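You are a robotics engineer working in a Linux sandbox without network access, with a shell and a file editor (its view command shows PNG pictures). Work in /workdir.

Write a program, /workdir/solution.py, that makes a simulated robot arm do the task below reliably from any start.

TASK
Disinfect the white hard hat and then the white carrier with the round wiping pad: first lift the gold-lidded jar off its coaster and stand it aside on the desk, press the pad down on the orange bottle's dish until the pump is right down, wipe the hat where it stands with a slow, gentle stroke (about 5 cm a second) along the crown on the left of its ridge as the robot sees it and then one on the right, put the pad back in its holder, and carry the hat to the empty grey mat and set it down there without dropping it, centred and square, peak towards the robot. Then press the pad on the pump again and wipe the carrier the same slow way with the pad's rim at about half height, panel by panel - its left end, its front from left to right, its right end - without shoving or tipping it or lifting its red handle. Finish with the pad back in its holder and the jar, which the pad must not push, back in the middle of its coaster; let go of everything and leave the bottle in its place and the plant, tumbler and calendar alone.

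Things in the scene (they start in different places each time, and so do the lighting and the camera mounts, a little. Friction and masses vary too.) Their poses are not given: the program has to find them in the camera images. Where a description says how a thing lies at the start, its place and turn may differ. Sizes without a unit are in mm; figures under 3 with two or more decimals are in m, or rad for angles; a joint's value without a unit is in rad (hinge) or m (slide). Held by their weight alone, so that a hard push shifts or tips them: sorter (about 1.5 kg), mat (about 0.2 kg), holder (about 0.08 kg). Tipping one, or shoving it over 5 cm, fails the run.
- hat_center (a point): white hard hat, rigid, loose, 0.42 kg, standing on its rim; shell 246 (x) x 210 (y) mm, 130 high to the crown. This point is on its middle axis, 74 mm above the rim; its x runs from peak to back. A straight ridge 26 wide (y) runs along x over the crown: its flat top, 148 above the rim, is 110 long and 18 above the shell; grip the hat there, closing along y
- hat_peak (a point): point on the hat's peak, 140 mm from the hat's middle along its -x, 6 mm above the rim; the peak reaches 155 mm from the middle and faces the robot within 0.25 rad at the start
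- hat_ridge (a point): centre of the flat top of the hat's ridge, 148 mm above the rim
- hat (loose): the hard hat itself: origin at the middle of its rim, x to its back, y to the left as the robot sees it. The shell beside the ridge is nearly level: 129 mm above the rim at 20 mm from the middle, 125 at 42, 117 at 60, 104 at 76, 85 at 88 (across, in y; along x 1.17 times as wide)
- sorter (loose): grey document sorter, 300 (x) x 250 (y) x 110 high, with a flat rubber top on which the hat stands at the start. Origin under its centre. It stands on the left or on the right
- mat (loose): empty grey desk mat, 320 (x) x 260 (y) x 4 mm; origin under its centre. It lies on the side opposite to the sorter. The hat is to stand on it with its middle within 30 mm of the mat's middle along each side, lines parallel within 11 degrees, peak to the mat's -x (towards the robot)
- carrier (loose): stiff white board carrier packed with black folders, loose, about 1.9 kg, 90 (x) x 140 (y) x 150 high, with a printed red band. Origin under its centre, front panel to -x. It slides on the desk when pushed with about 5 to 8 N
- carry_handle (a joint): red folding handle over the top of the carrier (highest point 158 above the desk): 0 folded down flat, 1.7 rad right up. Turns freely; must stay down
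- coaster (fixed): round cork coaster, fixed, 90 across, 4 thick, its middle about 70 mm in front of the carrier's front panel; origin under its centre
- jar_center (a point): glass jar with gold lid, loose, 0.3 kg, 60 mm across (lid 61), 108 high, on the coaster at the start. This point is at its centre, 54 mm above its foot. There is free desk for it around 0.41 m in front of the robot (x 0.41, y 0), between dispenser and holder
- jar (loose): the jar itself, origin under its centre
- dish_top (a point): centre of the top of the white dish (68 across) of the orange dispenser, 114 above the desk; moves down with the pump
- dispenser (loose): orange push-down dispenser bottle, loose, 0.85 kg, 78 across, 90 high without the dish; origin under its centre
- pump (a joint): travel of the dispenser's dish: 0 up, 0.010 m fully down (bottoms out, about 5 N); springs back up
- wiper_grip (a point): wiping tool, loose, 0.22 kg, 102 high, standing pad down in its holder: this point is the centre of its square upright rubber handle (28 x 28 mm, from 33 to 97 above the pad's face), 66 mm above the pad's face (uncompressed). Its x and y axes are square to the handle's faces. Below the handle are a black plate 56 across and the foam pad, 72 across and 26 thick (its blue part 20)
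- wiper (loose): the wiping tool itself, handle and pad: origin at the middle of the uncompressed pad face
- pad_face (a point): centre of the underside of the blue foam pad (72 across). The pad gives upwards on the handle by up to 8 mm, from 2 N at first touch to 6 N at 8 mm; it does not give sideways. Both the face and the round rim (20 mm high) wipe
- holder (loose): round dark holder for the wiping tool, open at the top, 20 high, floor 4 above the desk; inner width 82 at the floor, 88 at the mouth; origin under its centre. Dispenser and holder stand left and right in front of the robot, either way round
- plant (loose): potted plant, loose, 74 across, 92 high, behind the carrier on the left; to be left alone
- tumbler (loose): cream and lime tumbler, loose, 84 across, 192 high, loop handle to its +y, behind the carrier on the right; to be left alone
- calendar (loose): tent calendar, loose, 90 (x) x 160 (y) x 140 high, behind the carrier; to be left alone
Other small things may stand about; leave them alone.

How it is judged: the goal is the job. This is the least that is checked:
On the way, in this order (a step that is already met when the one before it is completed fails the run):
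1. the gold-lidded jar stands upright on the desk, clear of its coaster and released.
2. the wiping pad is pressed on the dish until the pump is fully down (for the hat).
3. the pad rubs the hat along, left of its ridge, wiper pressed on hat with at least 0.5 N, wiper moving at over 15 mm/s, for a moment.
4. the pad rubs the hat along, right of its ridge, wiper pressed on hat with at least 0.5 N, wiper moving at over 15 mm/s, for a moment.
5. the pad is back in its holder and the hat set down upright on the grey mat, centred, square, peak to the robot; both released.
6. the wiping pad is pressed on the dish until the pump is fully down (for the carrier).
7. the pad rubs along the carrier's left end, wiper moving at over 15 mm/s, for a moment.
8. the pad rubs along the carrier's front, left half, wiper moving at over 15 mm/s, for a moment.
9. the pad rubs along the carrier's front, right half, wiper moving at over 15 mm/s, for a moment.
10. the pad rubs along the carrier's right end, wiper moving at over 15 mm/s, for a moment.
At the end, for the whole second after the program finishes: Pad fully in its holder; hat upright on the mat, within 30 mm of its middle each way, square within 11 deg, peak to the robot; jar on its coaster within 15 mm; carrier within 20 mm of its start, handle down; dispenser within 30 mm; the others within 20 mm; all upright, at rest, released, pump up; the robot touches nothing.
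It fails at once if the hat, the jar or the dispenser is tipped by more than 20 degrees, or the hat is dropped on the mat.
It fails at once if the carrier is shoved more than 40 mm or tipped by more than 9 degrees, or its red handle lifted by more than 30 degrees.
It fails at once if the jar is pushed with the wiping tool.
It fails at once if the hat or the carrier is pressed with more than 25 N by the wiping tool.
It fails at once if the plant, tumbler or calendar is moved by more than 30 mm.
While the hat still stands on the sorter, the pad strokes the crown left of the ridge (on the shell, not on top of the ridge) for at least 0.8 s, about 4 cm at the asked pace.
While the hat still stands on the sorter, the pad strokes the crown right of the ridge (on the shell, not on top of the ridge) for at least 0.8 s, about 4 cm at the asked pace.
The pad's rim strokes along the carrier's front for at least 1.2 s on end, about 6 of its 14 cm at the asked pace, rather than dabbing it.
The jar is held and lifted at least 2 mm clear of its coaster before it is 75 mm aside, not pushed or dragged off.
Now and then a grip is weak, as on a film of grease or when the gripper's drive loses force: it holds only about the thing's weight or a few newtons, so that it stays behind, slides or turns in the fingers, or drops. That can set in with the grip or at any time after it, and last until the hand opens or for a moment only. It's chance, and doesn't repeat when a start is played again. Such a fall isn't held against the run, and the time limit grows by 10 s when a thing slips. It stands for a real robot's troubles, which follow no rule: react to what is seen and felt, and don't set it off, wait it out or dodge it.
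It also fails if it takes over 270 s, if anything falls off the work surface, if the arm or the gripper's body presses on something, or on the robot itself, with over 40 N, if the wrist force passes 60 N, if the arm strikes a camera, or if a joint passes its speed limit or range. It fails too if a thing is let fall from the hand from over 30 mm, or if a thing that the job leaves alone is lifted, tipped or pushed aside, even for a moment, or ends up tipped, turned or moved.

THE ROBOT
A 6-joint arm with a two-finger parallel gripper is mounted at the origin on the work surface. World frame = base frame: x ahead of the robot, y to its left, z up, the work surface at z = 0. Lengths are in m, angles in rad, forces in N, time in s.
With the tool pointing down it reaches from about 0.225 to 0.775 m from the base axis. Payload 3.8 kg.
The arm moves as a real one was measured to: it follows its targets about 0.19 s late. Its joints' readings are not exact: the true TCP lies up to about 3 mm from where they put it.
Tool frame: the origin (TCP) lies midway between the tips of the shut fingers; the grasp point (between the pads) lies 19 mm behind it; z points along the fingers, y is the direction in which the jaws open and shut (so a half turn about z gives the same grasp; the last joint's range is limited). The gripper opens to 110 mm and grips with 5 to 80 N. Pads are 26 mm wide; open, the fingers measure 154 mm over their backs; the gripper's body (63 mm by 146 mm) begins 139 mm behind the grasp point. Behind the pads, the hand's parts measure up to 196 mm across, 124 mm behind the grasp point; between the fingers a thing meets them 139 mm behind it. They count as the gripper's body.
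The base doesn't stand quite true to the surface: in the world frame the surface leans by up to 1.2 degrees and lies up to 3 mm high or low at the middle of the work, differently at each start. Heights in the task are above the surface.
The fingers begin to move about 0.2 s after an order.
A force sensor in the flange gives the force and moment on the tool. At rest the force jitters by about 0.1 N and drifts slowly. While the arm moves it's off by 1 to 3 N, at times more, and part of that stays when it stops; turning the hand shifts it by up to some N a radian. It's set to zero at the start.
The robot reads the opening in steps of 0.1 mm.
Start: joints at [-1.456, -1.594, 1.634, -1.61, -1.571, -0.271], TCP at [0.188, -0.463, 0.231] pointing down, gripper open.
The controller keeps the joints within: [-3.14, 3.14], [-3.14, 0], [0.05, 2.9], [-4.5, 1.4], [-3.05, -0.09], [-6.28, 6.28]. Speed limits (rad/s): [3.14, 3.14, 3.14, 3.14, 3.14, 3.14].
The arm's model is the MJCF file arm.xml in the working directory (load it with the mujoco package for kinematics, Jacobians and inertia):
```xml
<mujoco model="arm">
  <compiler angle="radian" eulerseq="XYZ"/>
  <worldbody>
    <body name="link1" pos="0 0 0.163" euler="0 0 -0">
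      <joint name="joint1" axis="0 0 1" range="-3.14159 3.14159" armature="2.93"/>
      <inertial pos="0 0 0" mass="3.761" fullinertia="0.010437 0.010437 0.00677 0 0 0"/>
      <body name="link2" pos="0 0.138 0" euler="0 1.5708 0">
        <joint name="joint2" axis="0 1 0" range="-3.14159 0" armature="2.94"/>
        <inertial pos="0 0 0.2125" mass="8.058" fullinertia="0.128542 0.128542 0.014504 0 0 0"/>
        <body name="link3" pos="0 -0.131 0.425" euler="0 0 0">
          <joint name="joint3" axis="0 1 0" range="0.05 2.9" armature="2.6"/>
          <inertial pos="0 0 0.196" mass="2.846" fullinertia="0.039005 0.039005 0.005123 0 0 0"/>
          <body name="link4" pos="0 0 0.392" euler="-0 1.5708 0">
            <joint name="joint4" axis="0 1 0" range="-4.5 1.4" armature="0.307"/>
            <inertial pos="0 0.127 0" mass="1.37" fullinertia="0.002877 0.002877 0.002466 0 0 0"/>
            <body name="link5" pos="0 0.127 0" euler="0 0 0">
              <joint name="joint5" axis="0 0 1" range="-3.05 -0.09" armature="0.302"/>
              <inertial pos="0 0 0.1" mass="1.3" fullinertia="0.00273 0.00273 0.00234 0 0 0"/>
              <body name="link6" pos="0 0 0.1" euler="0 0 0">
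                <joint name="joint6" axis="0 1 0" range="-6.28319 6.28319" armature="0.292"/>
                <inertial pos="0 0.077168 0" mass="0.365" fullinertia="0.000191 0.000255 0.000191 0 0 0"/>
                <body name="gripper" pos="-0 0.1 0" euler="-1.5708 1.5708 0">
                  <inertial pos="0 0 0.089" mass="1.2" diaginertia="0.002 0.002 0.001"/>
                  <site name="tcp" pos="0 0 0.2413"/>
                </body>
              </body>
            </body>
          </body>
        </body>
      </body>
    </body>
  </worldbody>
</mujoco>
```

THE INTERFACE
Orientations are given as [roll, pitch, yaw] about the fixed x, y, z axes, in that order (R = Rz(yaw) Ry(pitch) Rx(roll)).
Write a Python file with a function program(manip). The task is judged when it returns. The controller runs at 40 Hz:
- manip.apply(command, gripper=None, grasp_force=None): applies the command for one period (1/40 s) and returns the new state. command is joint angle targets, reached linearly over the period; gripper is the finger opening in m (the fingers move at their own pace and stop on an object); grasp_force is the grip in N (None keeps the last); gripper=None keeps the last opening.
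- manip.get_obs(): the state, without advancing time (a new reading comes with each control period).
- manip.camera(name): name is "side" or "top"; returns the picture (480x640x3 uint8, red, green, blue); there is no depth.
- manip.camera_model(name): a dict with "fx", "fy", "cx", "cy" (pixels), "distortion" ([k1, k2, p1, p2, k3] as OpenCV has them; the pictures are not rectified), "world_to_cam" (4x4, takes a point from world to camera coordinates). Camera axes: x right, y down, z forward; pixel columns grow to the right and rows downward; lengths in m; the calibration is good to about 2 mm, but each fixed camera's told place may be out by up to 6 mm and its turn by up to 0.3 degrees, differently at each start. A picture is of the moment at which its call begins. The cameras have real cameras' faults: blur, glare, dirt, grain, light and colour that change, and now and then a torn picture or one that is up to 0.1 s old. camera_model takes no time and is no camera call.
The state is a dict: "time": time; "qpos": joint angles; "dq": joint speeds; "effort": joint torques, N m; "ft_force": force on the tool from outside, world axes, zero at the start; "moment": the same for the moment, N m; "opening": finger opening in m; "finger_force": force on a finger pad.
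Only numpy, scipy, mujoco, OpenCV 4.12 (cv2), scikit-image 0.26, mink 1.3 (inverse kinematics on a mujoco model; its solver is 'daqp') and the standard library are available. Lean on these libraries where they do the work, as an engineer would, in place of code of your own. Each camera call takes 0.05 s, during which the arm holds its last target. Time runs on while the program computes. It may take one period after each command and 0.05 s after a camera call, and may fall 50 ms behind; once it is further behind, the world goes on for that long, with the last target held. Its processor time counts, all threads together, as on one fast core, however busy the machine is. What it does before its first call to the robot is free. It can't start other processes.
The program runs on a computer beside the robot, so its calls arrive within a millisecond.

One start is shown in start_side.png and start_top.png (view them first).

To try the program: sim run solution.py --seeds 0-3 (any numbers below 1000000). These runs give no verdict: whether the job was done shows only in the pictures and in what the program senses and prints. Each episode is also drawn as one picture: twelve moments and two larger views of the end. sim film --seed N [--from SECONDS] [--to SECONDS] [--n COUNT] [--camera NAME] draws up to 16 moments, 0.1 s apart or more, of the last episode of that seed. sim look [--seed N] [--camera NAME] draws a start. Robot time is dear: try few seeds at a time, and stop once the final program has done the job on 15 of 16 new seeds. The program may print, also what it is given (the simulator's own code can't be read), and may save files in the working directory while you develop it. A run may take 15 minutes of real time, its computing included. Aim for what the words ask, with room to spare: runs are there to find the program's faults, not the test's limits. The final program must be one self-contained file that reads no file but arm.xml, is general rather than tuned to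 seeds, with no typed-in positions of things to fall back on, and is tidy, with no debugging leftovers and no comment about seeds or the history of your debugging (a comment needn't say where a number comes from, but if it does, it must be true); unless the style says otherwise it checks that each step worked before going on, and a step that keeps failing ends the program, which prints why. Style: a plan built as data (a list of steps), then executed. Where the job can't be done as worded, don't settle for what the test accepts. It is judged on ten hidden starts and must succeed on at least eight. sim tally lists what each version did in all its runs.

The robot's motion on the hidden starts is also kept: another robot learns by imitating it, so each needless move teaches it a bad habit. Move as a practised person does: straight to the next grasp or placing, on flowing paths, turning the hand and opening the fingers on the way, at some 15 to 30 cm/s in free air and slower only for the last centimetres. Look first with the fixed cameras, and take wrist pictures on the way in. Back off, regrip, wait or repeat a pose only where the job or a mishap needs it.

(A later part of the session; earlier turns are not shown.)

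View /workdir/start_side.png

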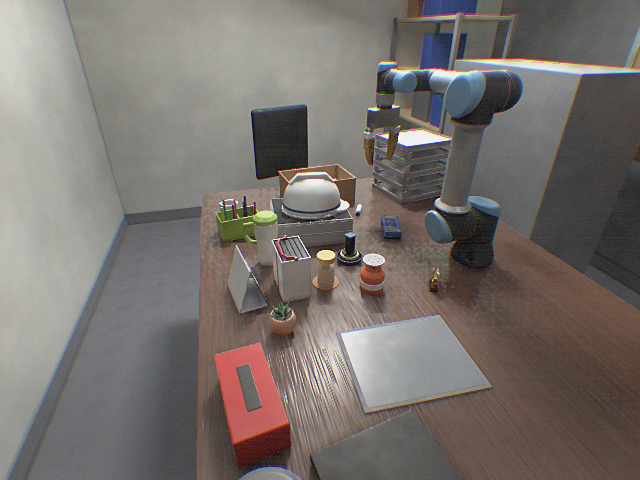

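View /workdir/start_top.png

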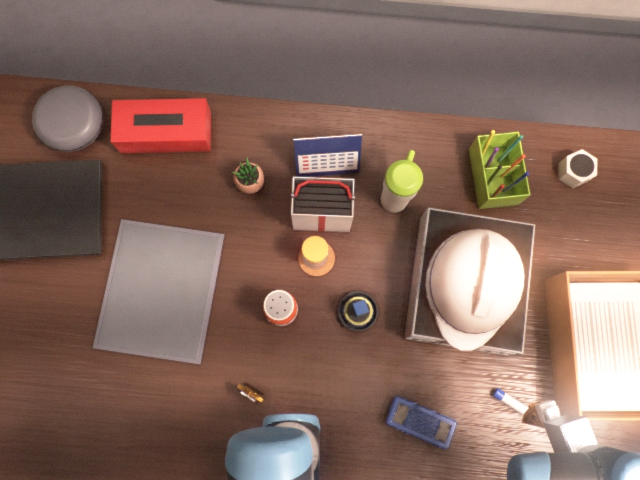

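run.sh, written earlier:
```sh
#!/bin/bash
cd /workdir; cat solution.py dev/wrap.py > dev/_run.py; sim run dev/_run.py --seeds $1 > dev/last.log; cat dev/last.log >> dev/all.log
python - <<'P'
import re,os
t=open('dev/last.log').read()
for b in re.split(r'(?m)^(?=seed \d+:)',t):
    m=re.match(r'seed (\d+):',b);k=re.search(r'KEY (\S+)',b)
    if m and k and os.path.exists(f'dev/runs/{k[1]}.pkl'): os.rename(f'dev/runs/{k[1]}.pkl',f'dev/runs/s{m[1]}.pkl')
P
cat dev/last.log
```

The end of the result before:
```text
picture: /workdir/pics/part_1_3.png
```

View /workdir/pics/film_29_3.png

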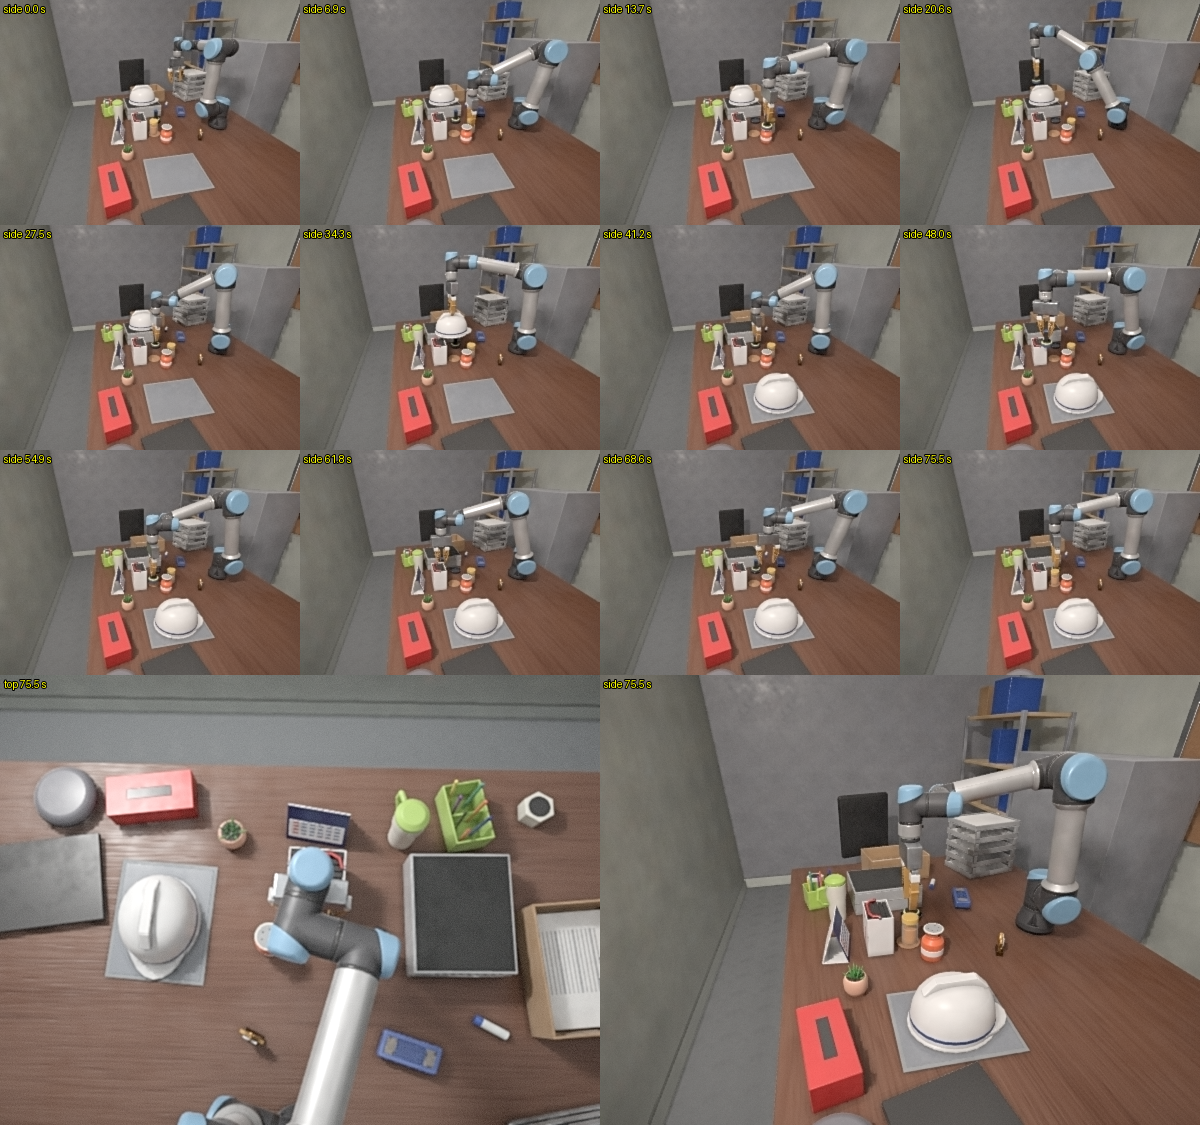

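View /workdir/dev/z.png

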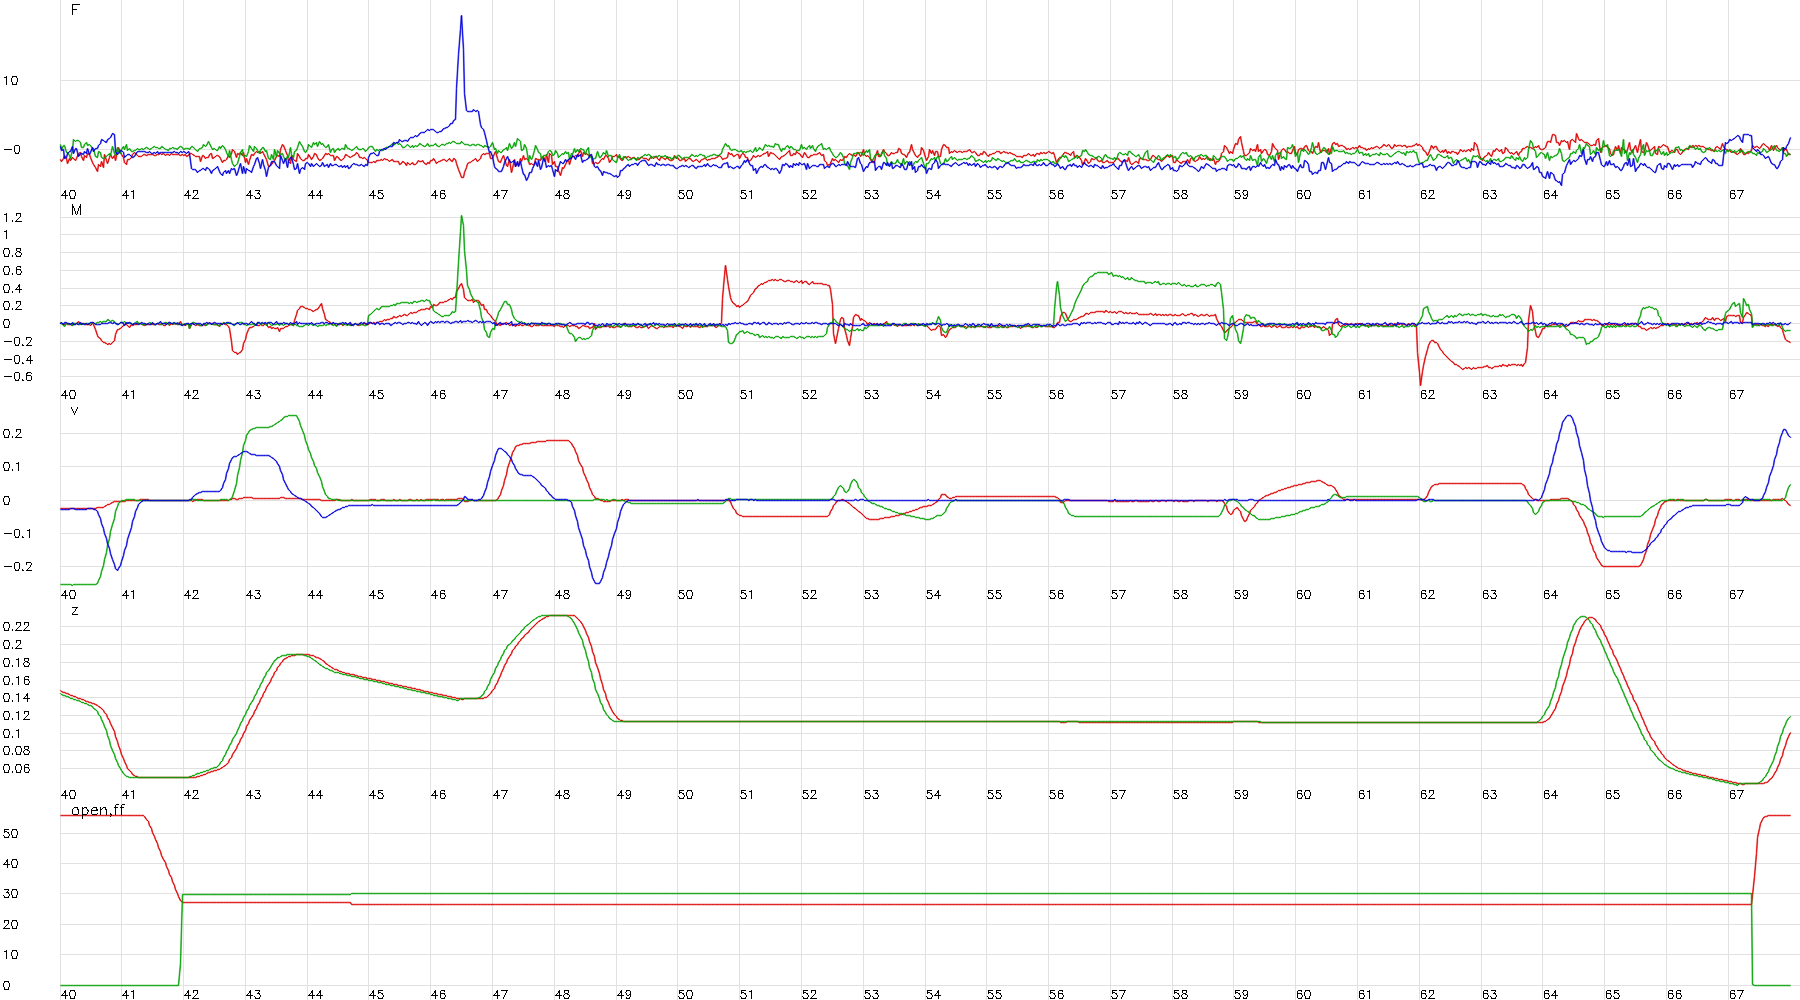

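```bash
cd /workdir; python - <<'E'
s=open('solution.py').read()
def rep(a,b):
    global s
    assert s.count(a)>=1,a
    s=s.replace(a,b)
def between(a,b,new):
    global s
    i=s.index(a);j=s.index(b,i);s=s[:i]+new+s[j:]
between('        arm.squeeze, shift, zero','    def take(','''        arm.squeeze, shift, openings = grip.squeeze, None, []
        for tick in range(100):
            if shift is None and (tick < 10 or arm.state["opening"] > grip.width + .003):
                force, moment = arm.force(min(tick + 1, 8), skip=2)[2], arm.moment(tick + 6, skip=2)
            arm.jaws = max(arm.jaws - .05 * DT, 0) if arm.jaws > grip.width - .004 else 0
            push = self.sideways(moment, -.03) @ across
            if shift is None and tick > 8 and abs(push) > .3:
                shift = np.sign(push) * max(arm.state["opening"] - grip.width, 0) / 2
                print("   centre %.1f" % (shift * 1e3))  # DEV
            move = np.clip(shift or 0, -.001, .001)
            shift = shift and shift - move
            arm.nudge(move * across)
            openings.append(arm.state["opening"])
            if arm.jaws == 0 and np.ptp(openings[-4:]) < .0003:
                break
        return force, moment

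''')
between('    def force(self','# ---------------------------------------------------------------------------------','''    def force(self, n, skip=0):
        """Mean of the last n readings, not counting the newest skip."""
        return np.mean(list(self.forces)[-1 - skip::-1][:n], axis=0)

    def moment(self, n, skip=0):
        return np.mean(list(self.moments)[-1 - skip::-1][:n], axis=0)


''')
rep('''for _ in range(18):
            arm.nudge(z=.025 * DT)
        felt, moment = empty_force - arm.force(10)[2], arm.moment(10) - held.moment''','''for _ in range(24):
            arm.nudge(z=.025 * DT)
        felt, moment = empty_force - arm.force(14)[2], arm.moment(14) - held.moment''')
rep("held.moment = arm.moment(10)","held.moment = arm.moment(14)")
rep('''print("   touch %.1f doubt %.1f" % (((z or 0) - expected) * 1e3, doubt * 1e3))''','''print("   touch %.1f doubt %.1f" % (((z or 0) - expected) * 1e3, doubt * 1e3), "RAW", *terms.round(4), round((z or 0) - expected + terms @ desk.plane, 4))''')
open('solution.py','w').write(s)
E
dev/run.sh 5-8 | grep -v "^    [0-9.]* \(find\|lift\)"
```

```text
seed 5: ran (97.22 s, 0.27 s of it while the program computed)
  peaks (forces smoothed over 0.04 s; joint_speed as a share of its limit): {'wrist_N': 33.99, 'joint_speed': 0.5}
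  printed:
    KEY 0.03978
    0.0 stand the jar aside
       centre 1.5
       weigh 0.85 [-1.   3.9] 0.058564 18.0
       offset [-0.07193256 -1.79306914]
    6.22 [0.376 0.046 0.076 2.042]
    Trying to stand the jar aside: bumped into something.
       centre 0.3
       weigh 0.93 [ 1.1 13.5] 0.058322 18.0
       touch -0.2 doubt 2.5 RAW 0.0 0.0002 -0.0004 -0.0002
    18.2 wet the pad for the hat
       centre -1.8
       weigh 0.99 [-7.2 14.9] 0.026983 29.5
       touch 3.5 doubt 6.7 RAW 0.0 0.0092 0.2271 0.0035
    25.1 wipe the hat left of its ridge
       touch -5.9 doubt 4.0 RAW 0.0 0.0692 -0.225 -0.0089
       rubbed 1.7499999999999978
    31.0 wipe the hat right of its ridge
       touch 2.1 doubt 4.5 RAW 0.0 0.1537 -0.3514 -0.0092
       rubbed 1.699999999999998
    35.0 put the pad in its holder
       touch -0.7 doubt 2.5 RAW 0.0 -0.0017 0.0002 -0.0006
    38.8 carry the hat to the mat
       touch -3.6 doubt 7.1 RAW 1.0 0.0306 -0.3651 -0.0119
       centre -14.8
       weigh 1.32 [-26.9  25.6] 0.023474 35.0
    44.27 [ 0.529 -0.38   0.241 -0.072]
    Trying to carry the hat to the mat: the hat stayed behind.
       centre 1.5
       weigh 1.30 [-22.5   2.3] 0.023474 35.0
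       touch -3.7 doubt 6.2 RAW 0.0 0.0357 0.7253 0.0124
    52.3 wet the pad for the carrier
       centre 6.1
       weigh 1.16 [-2.6  6.3] 0.026741 29.6
       touch -0.6 doubt 2.6 RAW 0.0 0.0103 0.2207 0.0034
    60.2 wipe the carrier's left end
       panel 0.066 [-0.04  0.04] [0.04166376 0.05661575] [np.float64(0.08000000000000007)]
       contact 6.977175073779468
       longest 1.674999999999998
    64.5 wipe the carrier's front
       panel 0.066 [-0.064  0.064] [0.04048661 0.10184527] [np.float64(0.1280000000000001)]
       contact 7.766800584636064
       longest 2.6249999999999947
    69.0 wipe the carrier's right end
       panel 0.066 [-0.04  0.04] [0.14167781 0.08454114] [np.float64(0.08000000000000007)]
       contact -3.8107418797326282
       longest 1.674999999999998
    73.8 put the pad back in its holder
       touch -0.6 doubt 2.5 RAW 0.0 -0.0003 -0.0062 -0.0008
    77.1 put the jar back on its coaster
       centre 0.9
       weigh 0.69 [1.  5.5] 0.058564 18.0
    81.74 [0.5   0.054 0.082 3.252]
    Trying to put the jar back on its coaster: bumped into something.
       centre 0.3
       weigh 0.86 [-0.9 -4.3] 0.058322 18.0
       touch 2.6 doubt 3.0 RAW 0.0 0.1247 0.0084 0.0002
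    Done.
seed 6: ran (130.47 s, 1.15 s of it while the program computed)
  peaks (forces smoothed over 0.04 s; joint_speed as a share of its limit): {'wrist_N': 48.68, 'joint_speed': 0.43}
  printed:
    KEY -0.03389
    0.0 stand the jar aside
       centre -0.9
       weigh 0.88 [ -7.8 -13.3] 0.058685 18.0
       offset [ 6.10298871 -4.96983319]
       touch 2.2 doubt 5.2 RAW 0.0 -0.1667 -0.0049 0.0022
    7.2 wet the pad for the hat
       centre -6.1
       weigh 1.05 [-6.3 -8.1] 0.027225 29.8
       touch -1.5 doubt 6.8 RAW 0.0 0.0349 -0.2272 -0.0018
    14.5 wipe the hat left of its ridge
       touch -3.0 doubt 3.8 RAW 0.0 0.0415 0.2647 -0.002
       rubbed 1.7749999999999977
    20.3 wipe the hat right of its ridge
       touch -5.0 doubt 3.0 RAW 0.0 0.1093 0.1336 -0.0065
       rubbed 1.699999999999998
    24.6 put the pad in its holder
       touch 8.9 doubt 2.5 RAW 0.0 -0.0002 -0.0062 0.0089
    27.03 [0.441 0.097 0.063 3.115]
    Trying to put the pad in its holder: the surface was not felt at the height where it should be.
       centre 4.9
       weigh 1.04 [  3.6 -14.8] 0.027467 29.3
       touch -1.1 doubt 4.5 RAW 0.0 0.1289 0.0428 -0.0011
    42.0 carry the hat to the mat
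       touch 0.8 doubt 10.4 RAW 1.0 0.0221 0.3034 0.0002
       centre -4.1
       weigh 1.14 [15.9 -0.7] 0.023837 35.0
       touch -2.4 doubt 12.0 RAW 0.0 0.0068 -0.678 -0.0024
    52.4 wet the pad for the carrier
       centre -2.4
       weigh 0.82 [-9.1  3.1] 0.027467 29.3
       touch -0.8 doubt 2.7 RAW 0.0 0.0349 -0.2235 -0.0017
    60.4 wipe the carrier's left end
       panel 0.066 [-0.03  0.04] [0.01420695 0.07883487] [np.float64(0.07000000000000006)]
    62.69 [0.735 0.058 0.181 4.608]
    Trying to wipe the carrier's left end: bumped into something.
       centre -6.1
       weigh 1.21 [-18.2  -5.4] 0.026983 21.6
       panel 0.066 [-0.03  0.04] [0.01420695 0.07883487] [np.float64(0.07000000000000006)]
    77.37 [0.605 0.04  0.07  4.481]
    Trying to wipe the carrier's left end: bumped into something.
       centre -6.1
       weigh 1.15 [-11.7  -3.3] 0.02662 29.7
       panel 0.066 [-0.03  0.04] [0.01420695 0.07883487] [np.float64(0.07000000000000006)]
    90.65 [0.618 0.051 0.074 4.59 ]
    Trying to wipe the carrier's left end: bumped into something.
       centre -6.8
       weigh 1.21 [-5.8  2.1] 0.026741 29.6
       panel 0.066 [-0.03  0.04] [0.01420695 0.07883487] [np.float64(0.07000000000000006)]
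       contact 1.9993375674788953
       longest 1.4749999999999988
    108.9 wipe the carrier's front
       panel 0.066 [-0.064  0.064] [0.11749498 0.05068678] [np.float64(0.1280000000000001)]
       contact -2.7974073832965862
       longest 2.6249999999999947
    114.5 wipe the carrier's right end
       panel 0.066 [-0.04   0.006] [0.05293048 0.00802346] [np.float64(0.04600000000000004)]
       contact -3.7703508511647827
       longest 0.9750000000000005
    118.5 put the pad back in its holder
       touch 0.3 doubt 3.0 RAW 0.0 -0.1103 -0.0026 0.0011
    122.4 put the jar back on its coaster
       centre 5.9
       weigh 0.91 [-3.5 -1. ] 0.058322 18.0
       touch -1.1 doubt 3.4 RAW 0.0 0.1812 0.0026 -0.0026
    Done.
seed 7: ran (90.44 s, 0.49 s of it while the program computed)
  peaks (forces smoothed over 0.04 s; joint_speed as a share of its limit): {'wrist_N': 17.3, 'joint_speed': 0.43}
  printed:
    KEY -0.04968
    0.0 stand the jar aside
       centre -0.0
       weigh 1.05 [4.1 7.1] 0.058685 18.0
       offset [-3.77078533  1.59426247]
       touch -1.6 doubt 5.1 RAW 0.0 -0.1628 0.0089 -0.0016
    7.4 wet the pad for the hat
       centre 0.5
       weigh 1.25 [1.9 7.6] 0.02662 30.0
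       touch -2.8 doubt 7.0 RAW 0.0 0.0527 0.2343 -0.0025
    14.8 wipe the hat left of its ridge
       touch -290.8 doubt 3.2 RAW 0.0 0.0712 -0.154 -0.2887
    18.44 [ 0.469 -0.301  0.284  2.551]
    Trying to wipe the hat left of its ridge: the surface was not felt at the height where it should be.
       centre -0.0
       weigh 1.21 [2. 5.] 0.02662 30.0
       touch -5.1 doubt 4.8 RAW 0.0 -0.0517 -0.1414 -0.0051
       rubbed 1.7749999999999977
    37.0 wipe the hat right of its ridge
       touch -3.3 doubt 5.4 RAW 0.0 0.0254 -0.2735 -0.0095
       rubbed 1.699999999999998
    41.4 put the pad in its holder
       touch -2.9 doubt 3.8 RAW 0.0 -0.1237 0.0149 -0.0026
    45.3 carry the hat to the mat
       touch 2.5 doubt 7.3 RAW 1.0 0.0076 -0.3726 -0.0093
       centre 13.9
       weigh 1.19 [ 12.5 -14.3] 0.023474 35.0
       touch -7.7 doubt 6.0 RAW 0.0 0.0153 0.7591 0.016
    55.4 wet the pad for the carrier
       centre 0.5
       weigh 0.96 [-4.9  5.2] 0.026499 30.0
       touch -2.3 doubt 2.7 RAW 0.0 0.0522 0.2345 0.0036
    63.9 wipe the carrier's left end
       panel 0.066 [-0.04  0.04] [0.0146168  0.08654858] [np.float64(0.08000000000000007)]
       contact -1.9367866781146277
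       longest 1.674999999999998
    69.1 wipe the carrier's front
       panel 0.066 [-0.064  0.064] [0.06211923 0.11804182] [np.float64(0.1280000000000001)]
       contact -3.8306232919778775
       longest 2.6249999999999947
    74.9 wipe the carrier's right end
       panel 0.066 [-0.04   0.032] [0.08377573 0.01405556] [np.float64(0.07200000000000006)]
       contact 1.4460694992089405
       longest 1.4999999999999987
    78.9 put the pad back in its holder
       touch 0.5 doubt 2.5 RAW 0.0 0.0003 0.0004 0.0005
    82.5 put the jar back on its coaster
       centre 3.4
       weigh 0.92 [ 4.6 -4.1] 0.058322 18.0
       touch 0.3 doubt 3.4 RAW 0.0 0.1616 -0.0079 0.0016
    Done.
seed 8: ran (75.73 s, 0.25 s of it while the program computed)
  peaks (forces smoothed over 0.04 s; joint_speed as a share of its limit): {'wrist_N': 17.56, 'joint_speed': 0.5}
  printed:
    KEY 0.02368
    0.0 stand the jar aside
       centre -0.3
       weigh 1.19 [ 1.4 -1.2] 0.058685 18.0
       offset [-0.91761808  1.09976386]
       touch 0.6 doubt 3.7 RAW 0.0 -0.0974 -0.0186 0.0006
    6.9 wet the pad for the hat
       centre -1.1
       weigh 1.20 [-3.6  0.4] 0.027346 29.7
       touch -0.6 doubt 7.3 RAW 0.0 -0.06 0.2437 -0.0005
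    14.2 wipe the hat left of its ridge
       touch -2.3 doubt 5.6 RAW 0.0 -0.0507 0.5178 -0.0035
       rubbed 1.7749999999999977
    19.3 wipe the hat right of its ridge
       touch -2.6 doubt 3.3 RAW 0.0 0.033 0.3958 -0.0052
       rubbed 1.699999999999998
    23.4 put the pad in its holder
       touch 0.1 doubt 2.5 RAW 0.0 -0.0005 -0.001 0.0001
    27.4 carry the hat to the mat
       touch -2.3 doubt 6.8 RAW 1.0 -0.0411 0.3361 -0.0049
       centre -14.8
       weigh 1.01 [51.6 19.4] 0.023837 35.2
    33.00 [0.46  0.351 0.248 3.088]
    Trying to carry the hat to the mat: the hat stayed behind.
       centre -0.0
       weigh 1.14 [14.5  1.7] 0.023837 35.1
       touch -4.9 doubt 3.5 RAW 0.0 0.0413 -0.7057 0.001
    40.8 wet the pad for the carrier
       centre -0.5
       weigh 1.24 [ 0.1 -0.6] 0.026499 30.0
       touch -3.6 doubt 2.7 RAW 0.0 -0.0595 0.2444 -0.0043
    48.2 wipe the carrier's left end
       panel 0.066 [-0.04  0.04] [0.04540482 0.07018982] [np.float64(0.08000000000000007)]
       contact -4.952305888486829
       longest 1.674999999999998
    53.8 wipe the carrier's front
       panel 0.066 [-0.064  0.064] [0.06783957 0.07052871] [np.float64(0.1280000000000001)]
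       contact -4.1035351788122165
       longest 2.3999999999999955
    59.6 wipe the carrier's right end
       panel 0.066 [-0.04  0.04] [0.1227596  0.04314793] [np.float64(0.08000000000000007)]
       contact -5.292444687053126
       longest 1.674999999999998
    64.5 put the pad back in its holder
       touch -4.3 doubt 2.5 RAW 0.0 0.0002 -0.0008 -0.0043
    68.0 put the jar back on its coaster
       centre -0.3
       weigh 1.17 [-5.2  3.4] 0.058322 18.0
       touch -0.2 doubt 3.0 RAW 0.0 0.0989 0.0226 -0.0007
    Done.
seed 5 drawn, picture: /workdir/pics/film_33_5.png
seed 6 drawn, picture: /workdir/pics/film_33_6.png
seed 7 drawn, picture: /workdir/pics/film_33_7.png
seed 8 drawn, picture: /workdir/pics/film_33_8.png
4 run
```

```bash
cd /workdir/dev; python pl.py 5 2 24; cp z.png z1.png; python pl.py 6 52 80; cp z.png z2.png;  python pl.py 8 28 50; cp z.png z3.png; cd ..; sim film --seed 6 --from 61.5 --to 78 --n 12 --camera side
```

View /workdir/dev/z1.png

View /workdir/dev/z2.png

View /workdir/dev/z3.png

```text
picture: /workdir/pics/part_2_6.png
```

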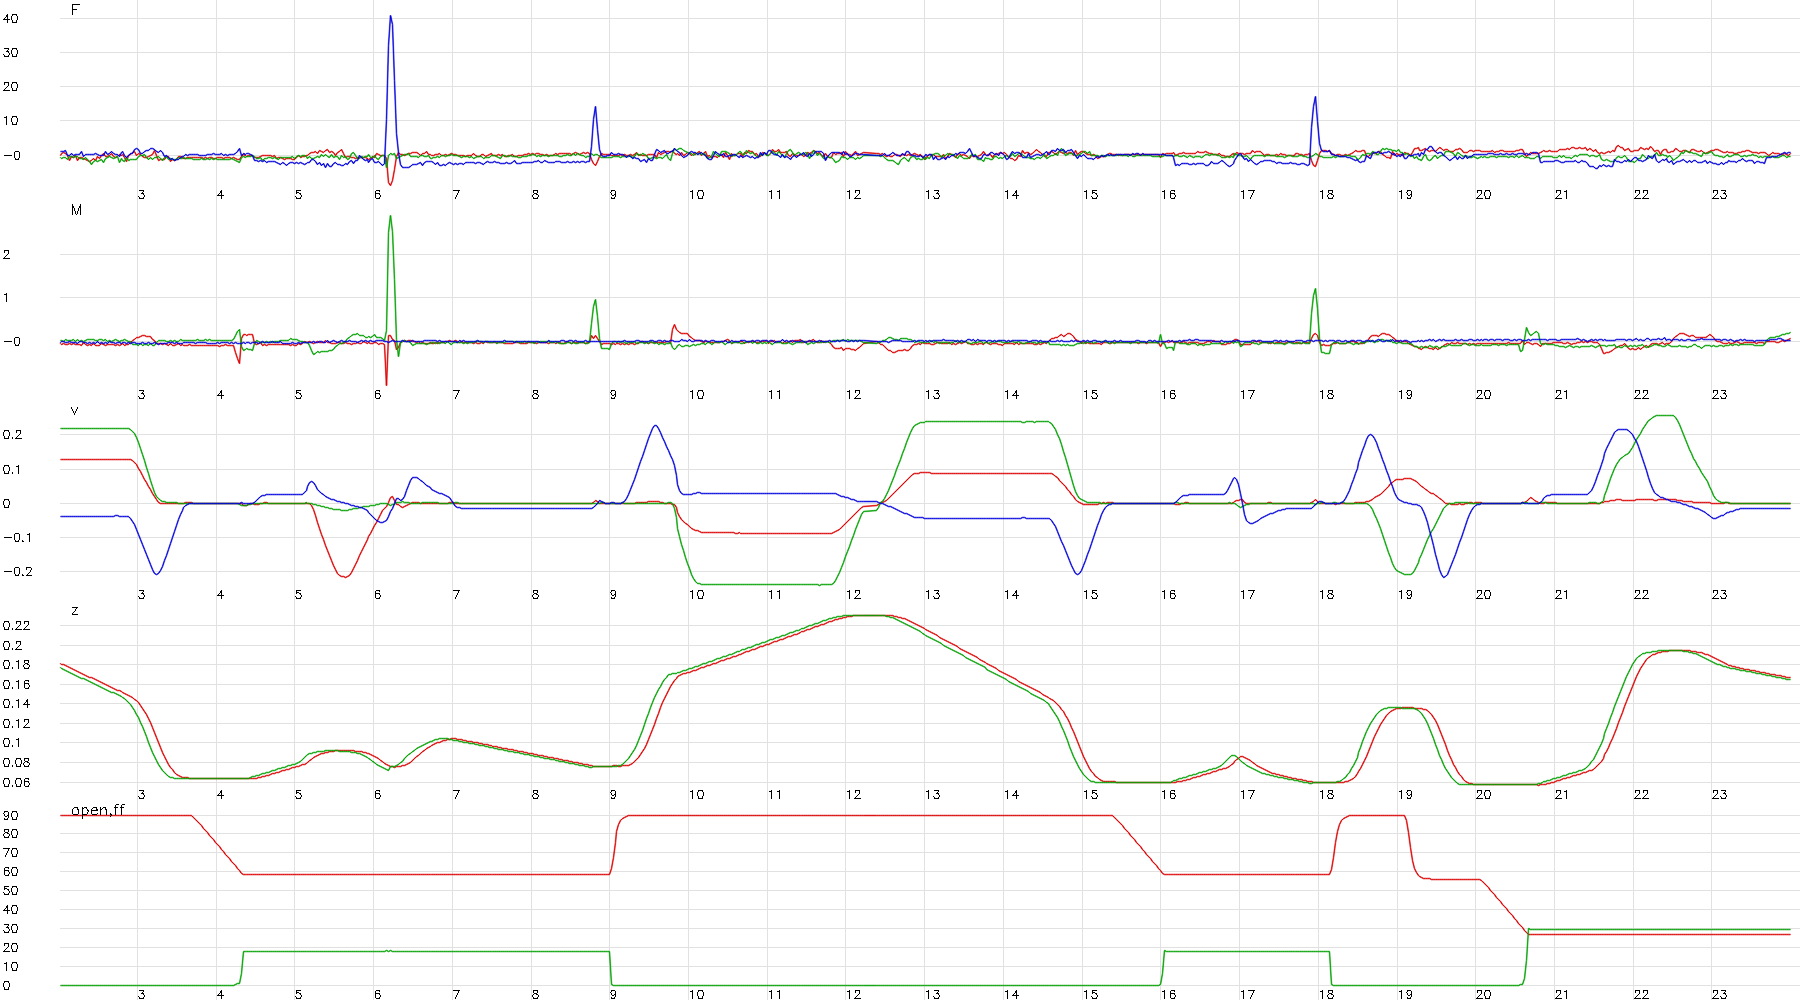

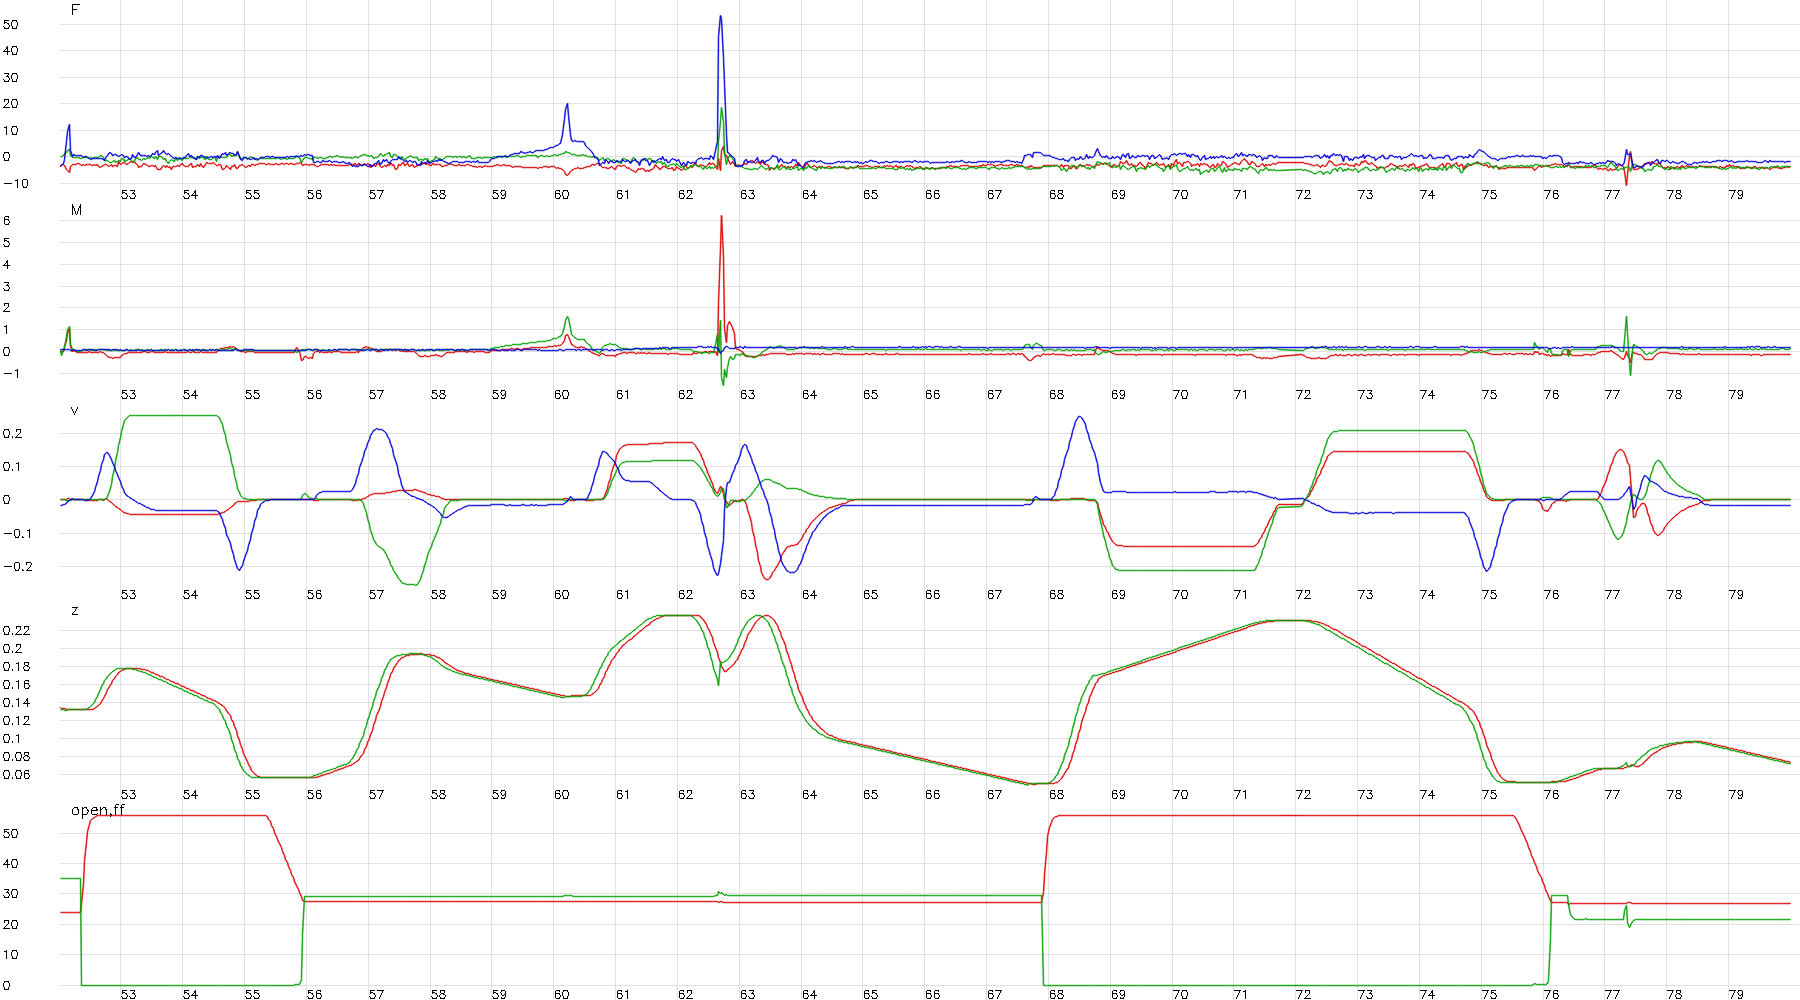

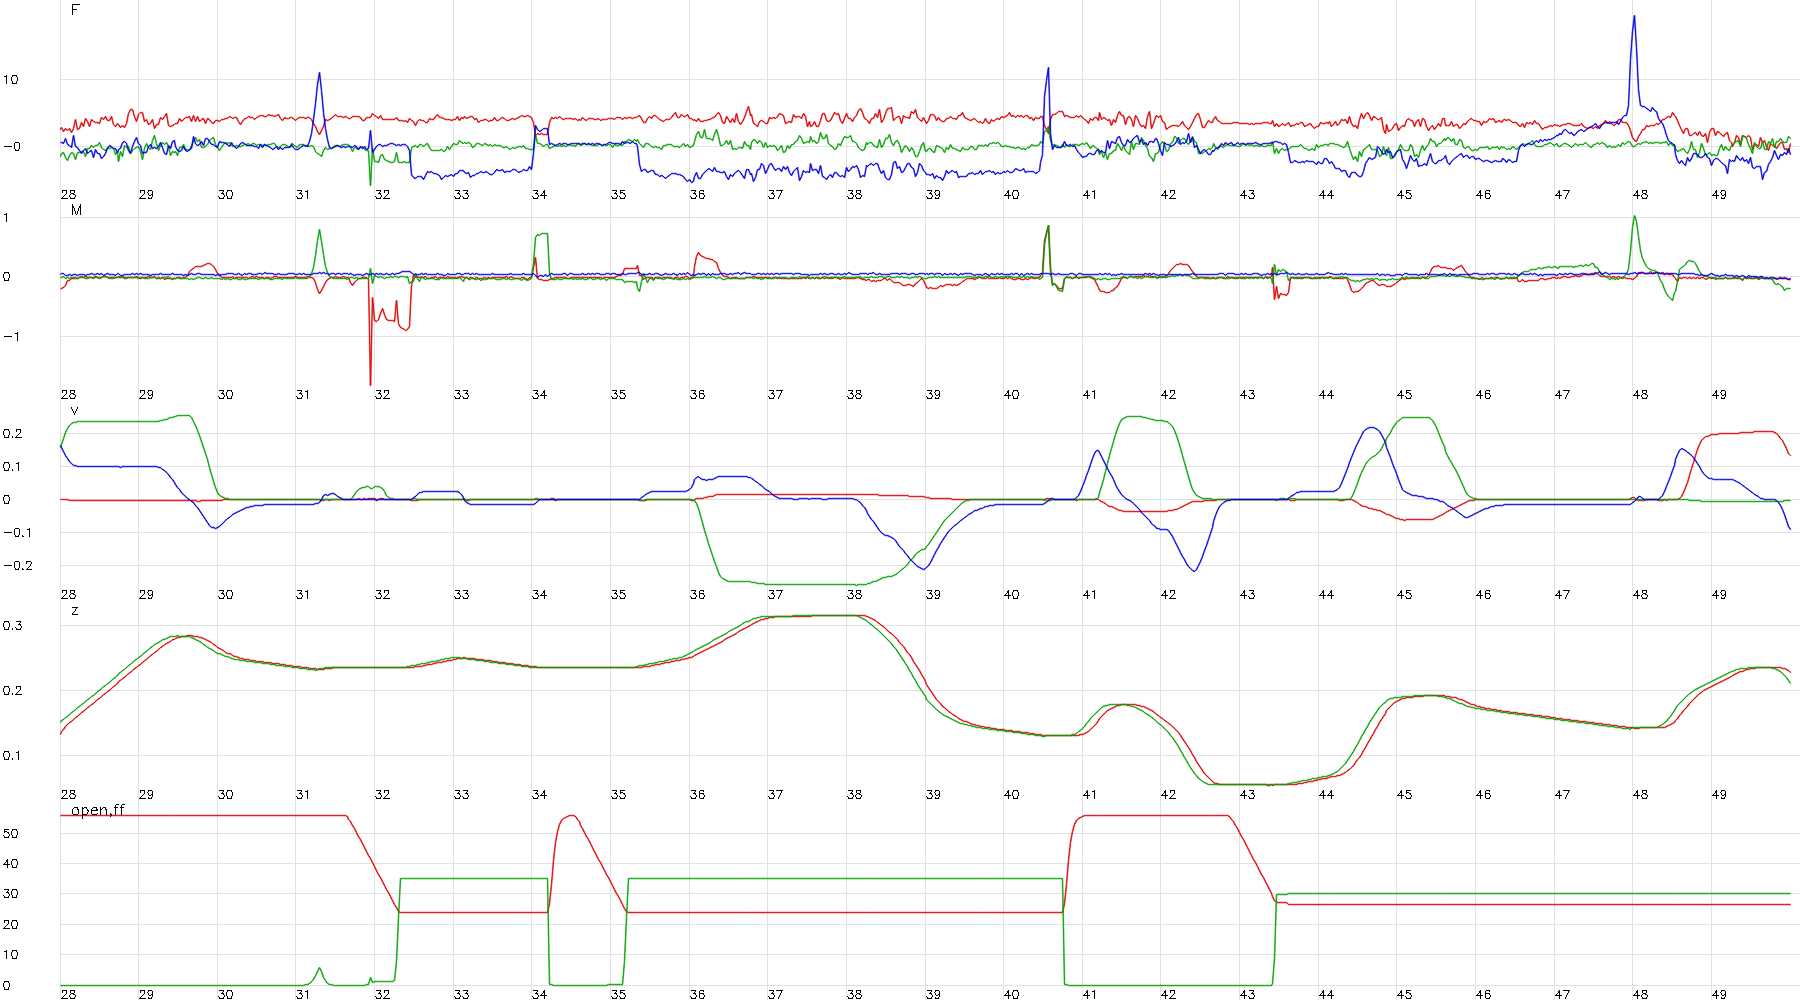

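```bash
cd /workdir/dev; cat > pumps.py <<'E'
from util import *
import sys
np.set_printoptions(precision=1,suppress=True,linewidth=220)
for s in sys.argv[1:]:
    L=pickle.load(open(f'runs/s{s}.pkl','rb'))['log'];g=lambda k:np.array([l[k] for l in L]);t=g('time');F=g('ft_force')[:,2];z=g('p')[:,2];M=g('moment');op=g('opening')
    print(s,'Mnoise',(np.median(abs(np.diff(M,axis=0)),0)*1048))
    for i in range(80,len(L)-5):
        if L[i]['held']=='wiper' and F[i]>9 and F[i]==F[i-9:i+9].max() and .13<z[i]<.175:
            j=np.arange(i-84,i-2,4);b=np.median(F[i-100:i-80])
            print(' t%.1f'%t[i],np.array([F[k:k+4].mean()-b for k in j]),'op',np.unique((op[i-200:i+10][op[i-200:i+10]<.0281]*1e3).round(1)))
E
python pumps.py 3 5 6 7 8;  python pl.py 7 8 19
```

View /workdir/dev/z.png

```text
3 Mnoise [10.8 10.5  8.1]
 t14.2 [-0.   0.3  0.4  0.5  0.3  0.2  0.1  0.3  0.4  1.6  2.3  2.8  3.1  3.6  3.6  3.5  4.3  5.2  5.4  6.4 12.1] op [27.3 27.8]
 t46.5 [ 0.  -0.2 -0.2 -0.1 -0.  -0.1  1.6  1.5  2.2  2.6  3.2  3.6  3.7  4.1  4.6  5.   5.1  4.8  5.4  6.1 13.4] op [26.6 27.2 27.8]
5 Mnoise [15.  15.1  9.8]
 t24.9 [-0.2 -0.  -0.7 -0.3  0.2  0.4  0.4 -0.   0.1  1.4  2.   2.6  3.   3.4  3.7  3.9  3.8  4.   4.8  5.7 10.6] op [27. 28.]
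 t60.0 [-0.1  0.2  0.2  0.1 -0.4 -0.1 -0.3 -0.   0.3  2.2  2.5  2.9  3.3  3.5  3.4  4.   4.4  5.3  5.6  6.4 10.9] op [26.7 26.9 27.8]
6 Mnoise [12.5 13.   9.4]
 t14.3 [-0.3  0.1  0.4  0.4  0.2 -0.2 -0.4 -0.2 -0.3  1.2  1.7  2.3  2.4  2.8  3.4  3.6  4.3  4.2  4.9  5.9 13.1] op [27.2 27.8]
 t60.2 [ 0.5 -0.1 -0.2 -0.1 -0.1  0.2  0.1 -0.3  0.2  1.6  2.   2.2  2.9  3.5  3.3  3.6  4.2  4.4  5.4  6.3 13.5] op [27.5 28. ]
7 Mnoise [11.  11.1  8.2]
 t14.6 [-0.2  0.1  0.4  0.3  1.   2.1  2.7  2.8  3.1  3.5  3.6  4.   4.2  4.6  4.9  5.7  6.3  6.4  6.2  6.1 12.1] op [26.6 27.2 27.8]
 t63.7 [-0.1 -0.9 -0.1  0.4  0.1  0.3  0.2 -0.2  0.5  1.7  2.4  2.7  3.2  3.9  4.1  4.3  4.5  5.1  5.9  6.2 13.4] op [26.5 26.7 27.8]
8 Mnoise [10.5 10.7  8.1]
 t13.9 [ 0.1 -0.  -0.3  0.   0.2  0.4  0.4 -0.   0.5  1.7  2.1  2.2  2.4  2.7  3.   3.6  4.1  4.6  5.4  5.9 12.5] op [27.3 27.8]
 t48.0 [-0.  -0.3 -0.5 -0.5 -0.4 -0.5  1.1  2.   2.3  2.6  2.8  3.4  3.9  3.6  4.   4.6  4.7  5.2  5.3  5.7 11.9] op [26.5 26.6 27.2 27.8]
```

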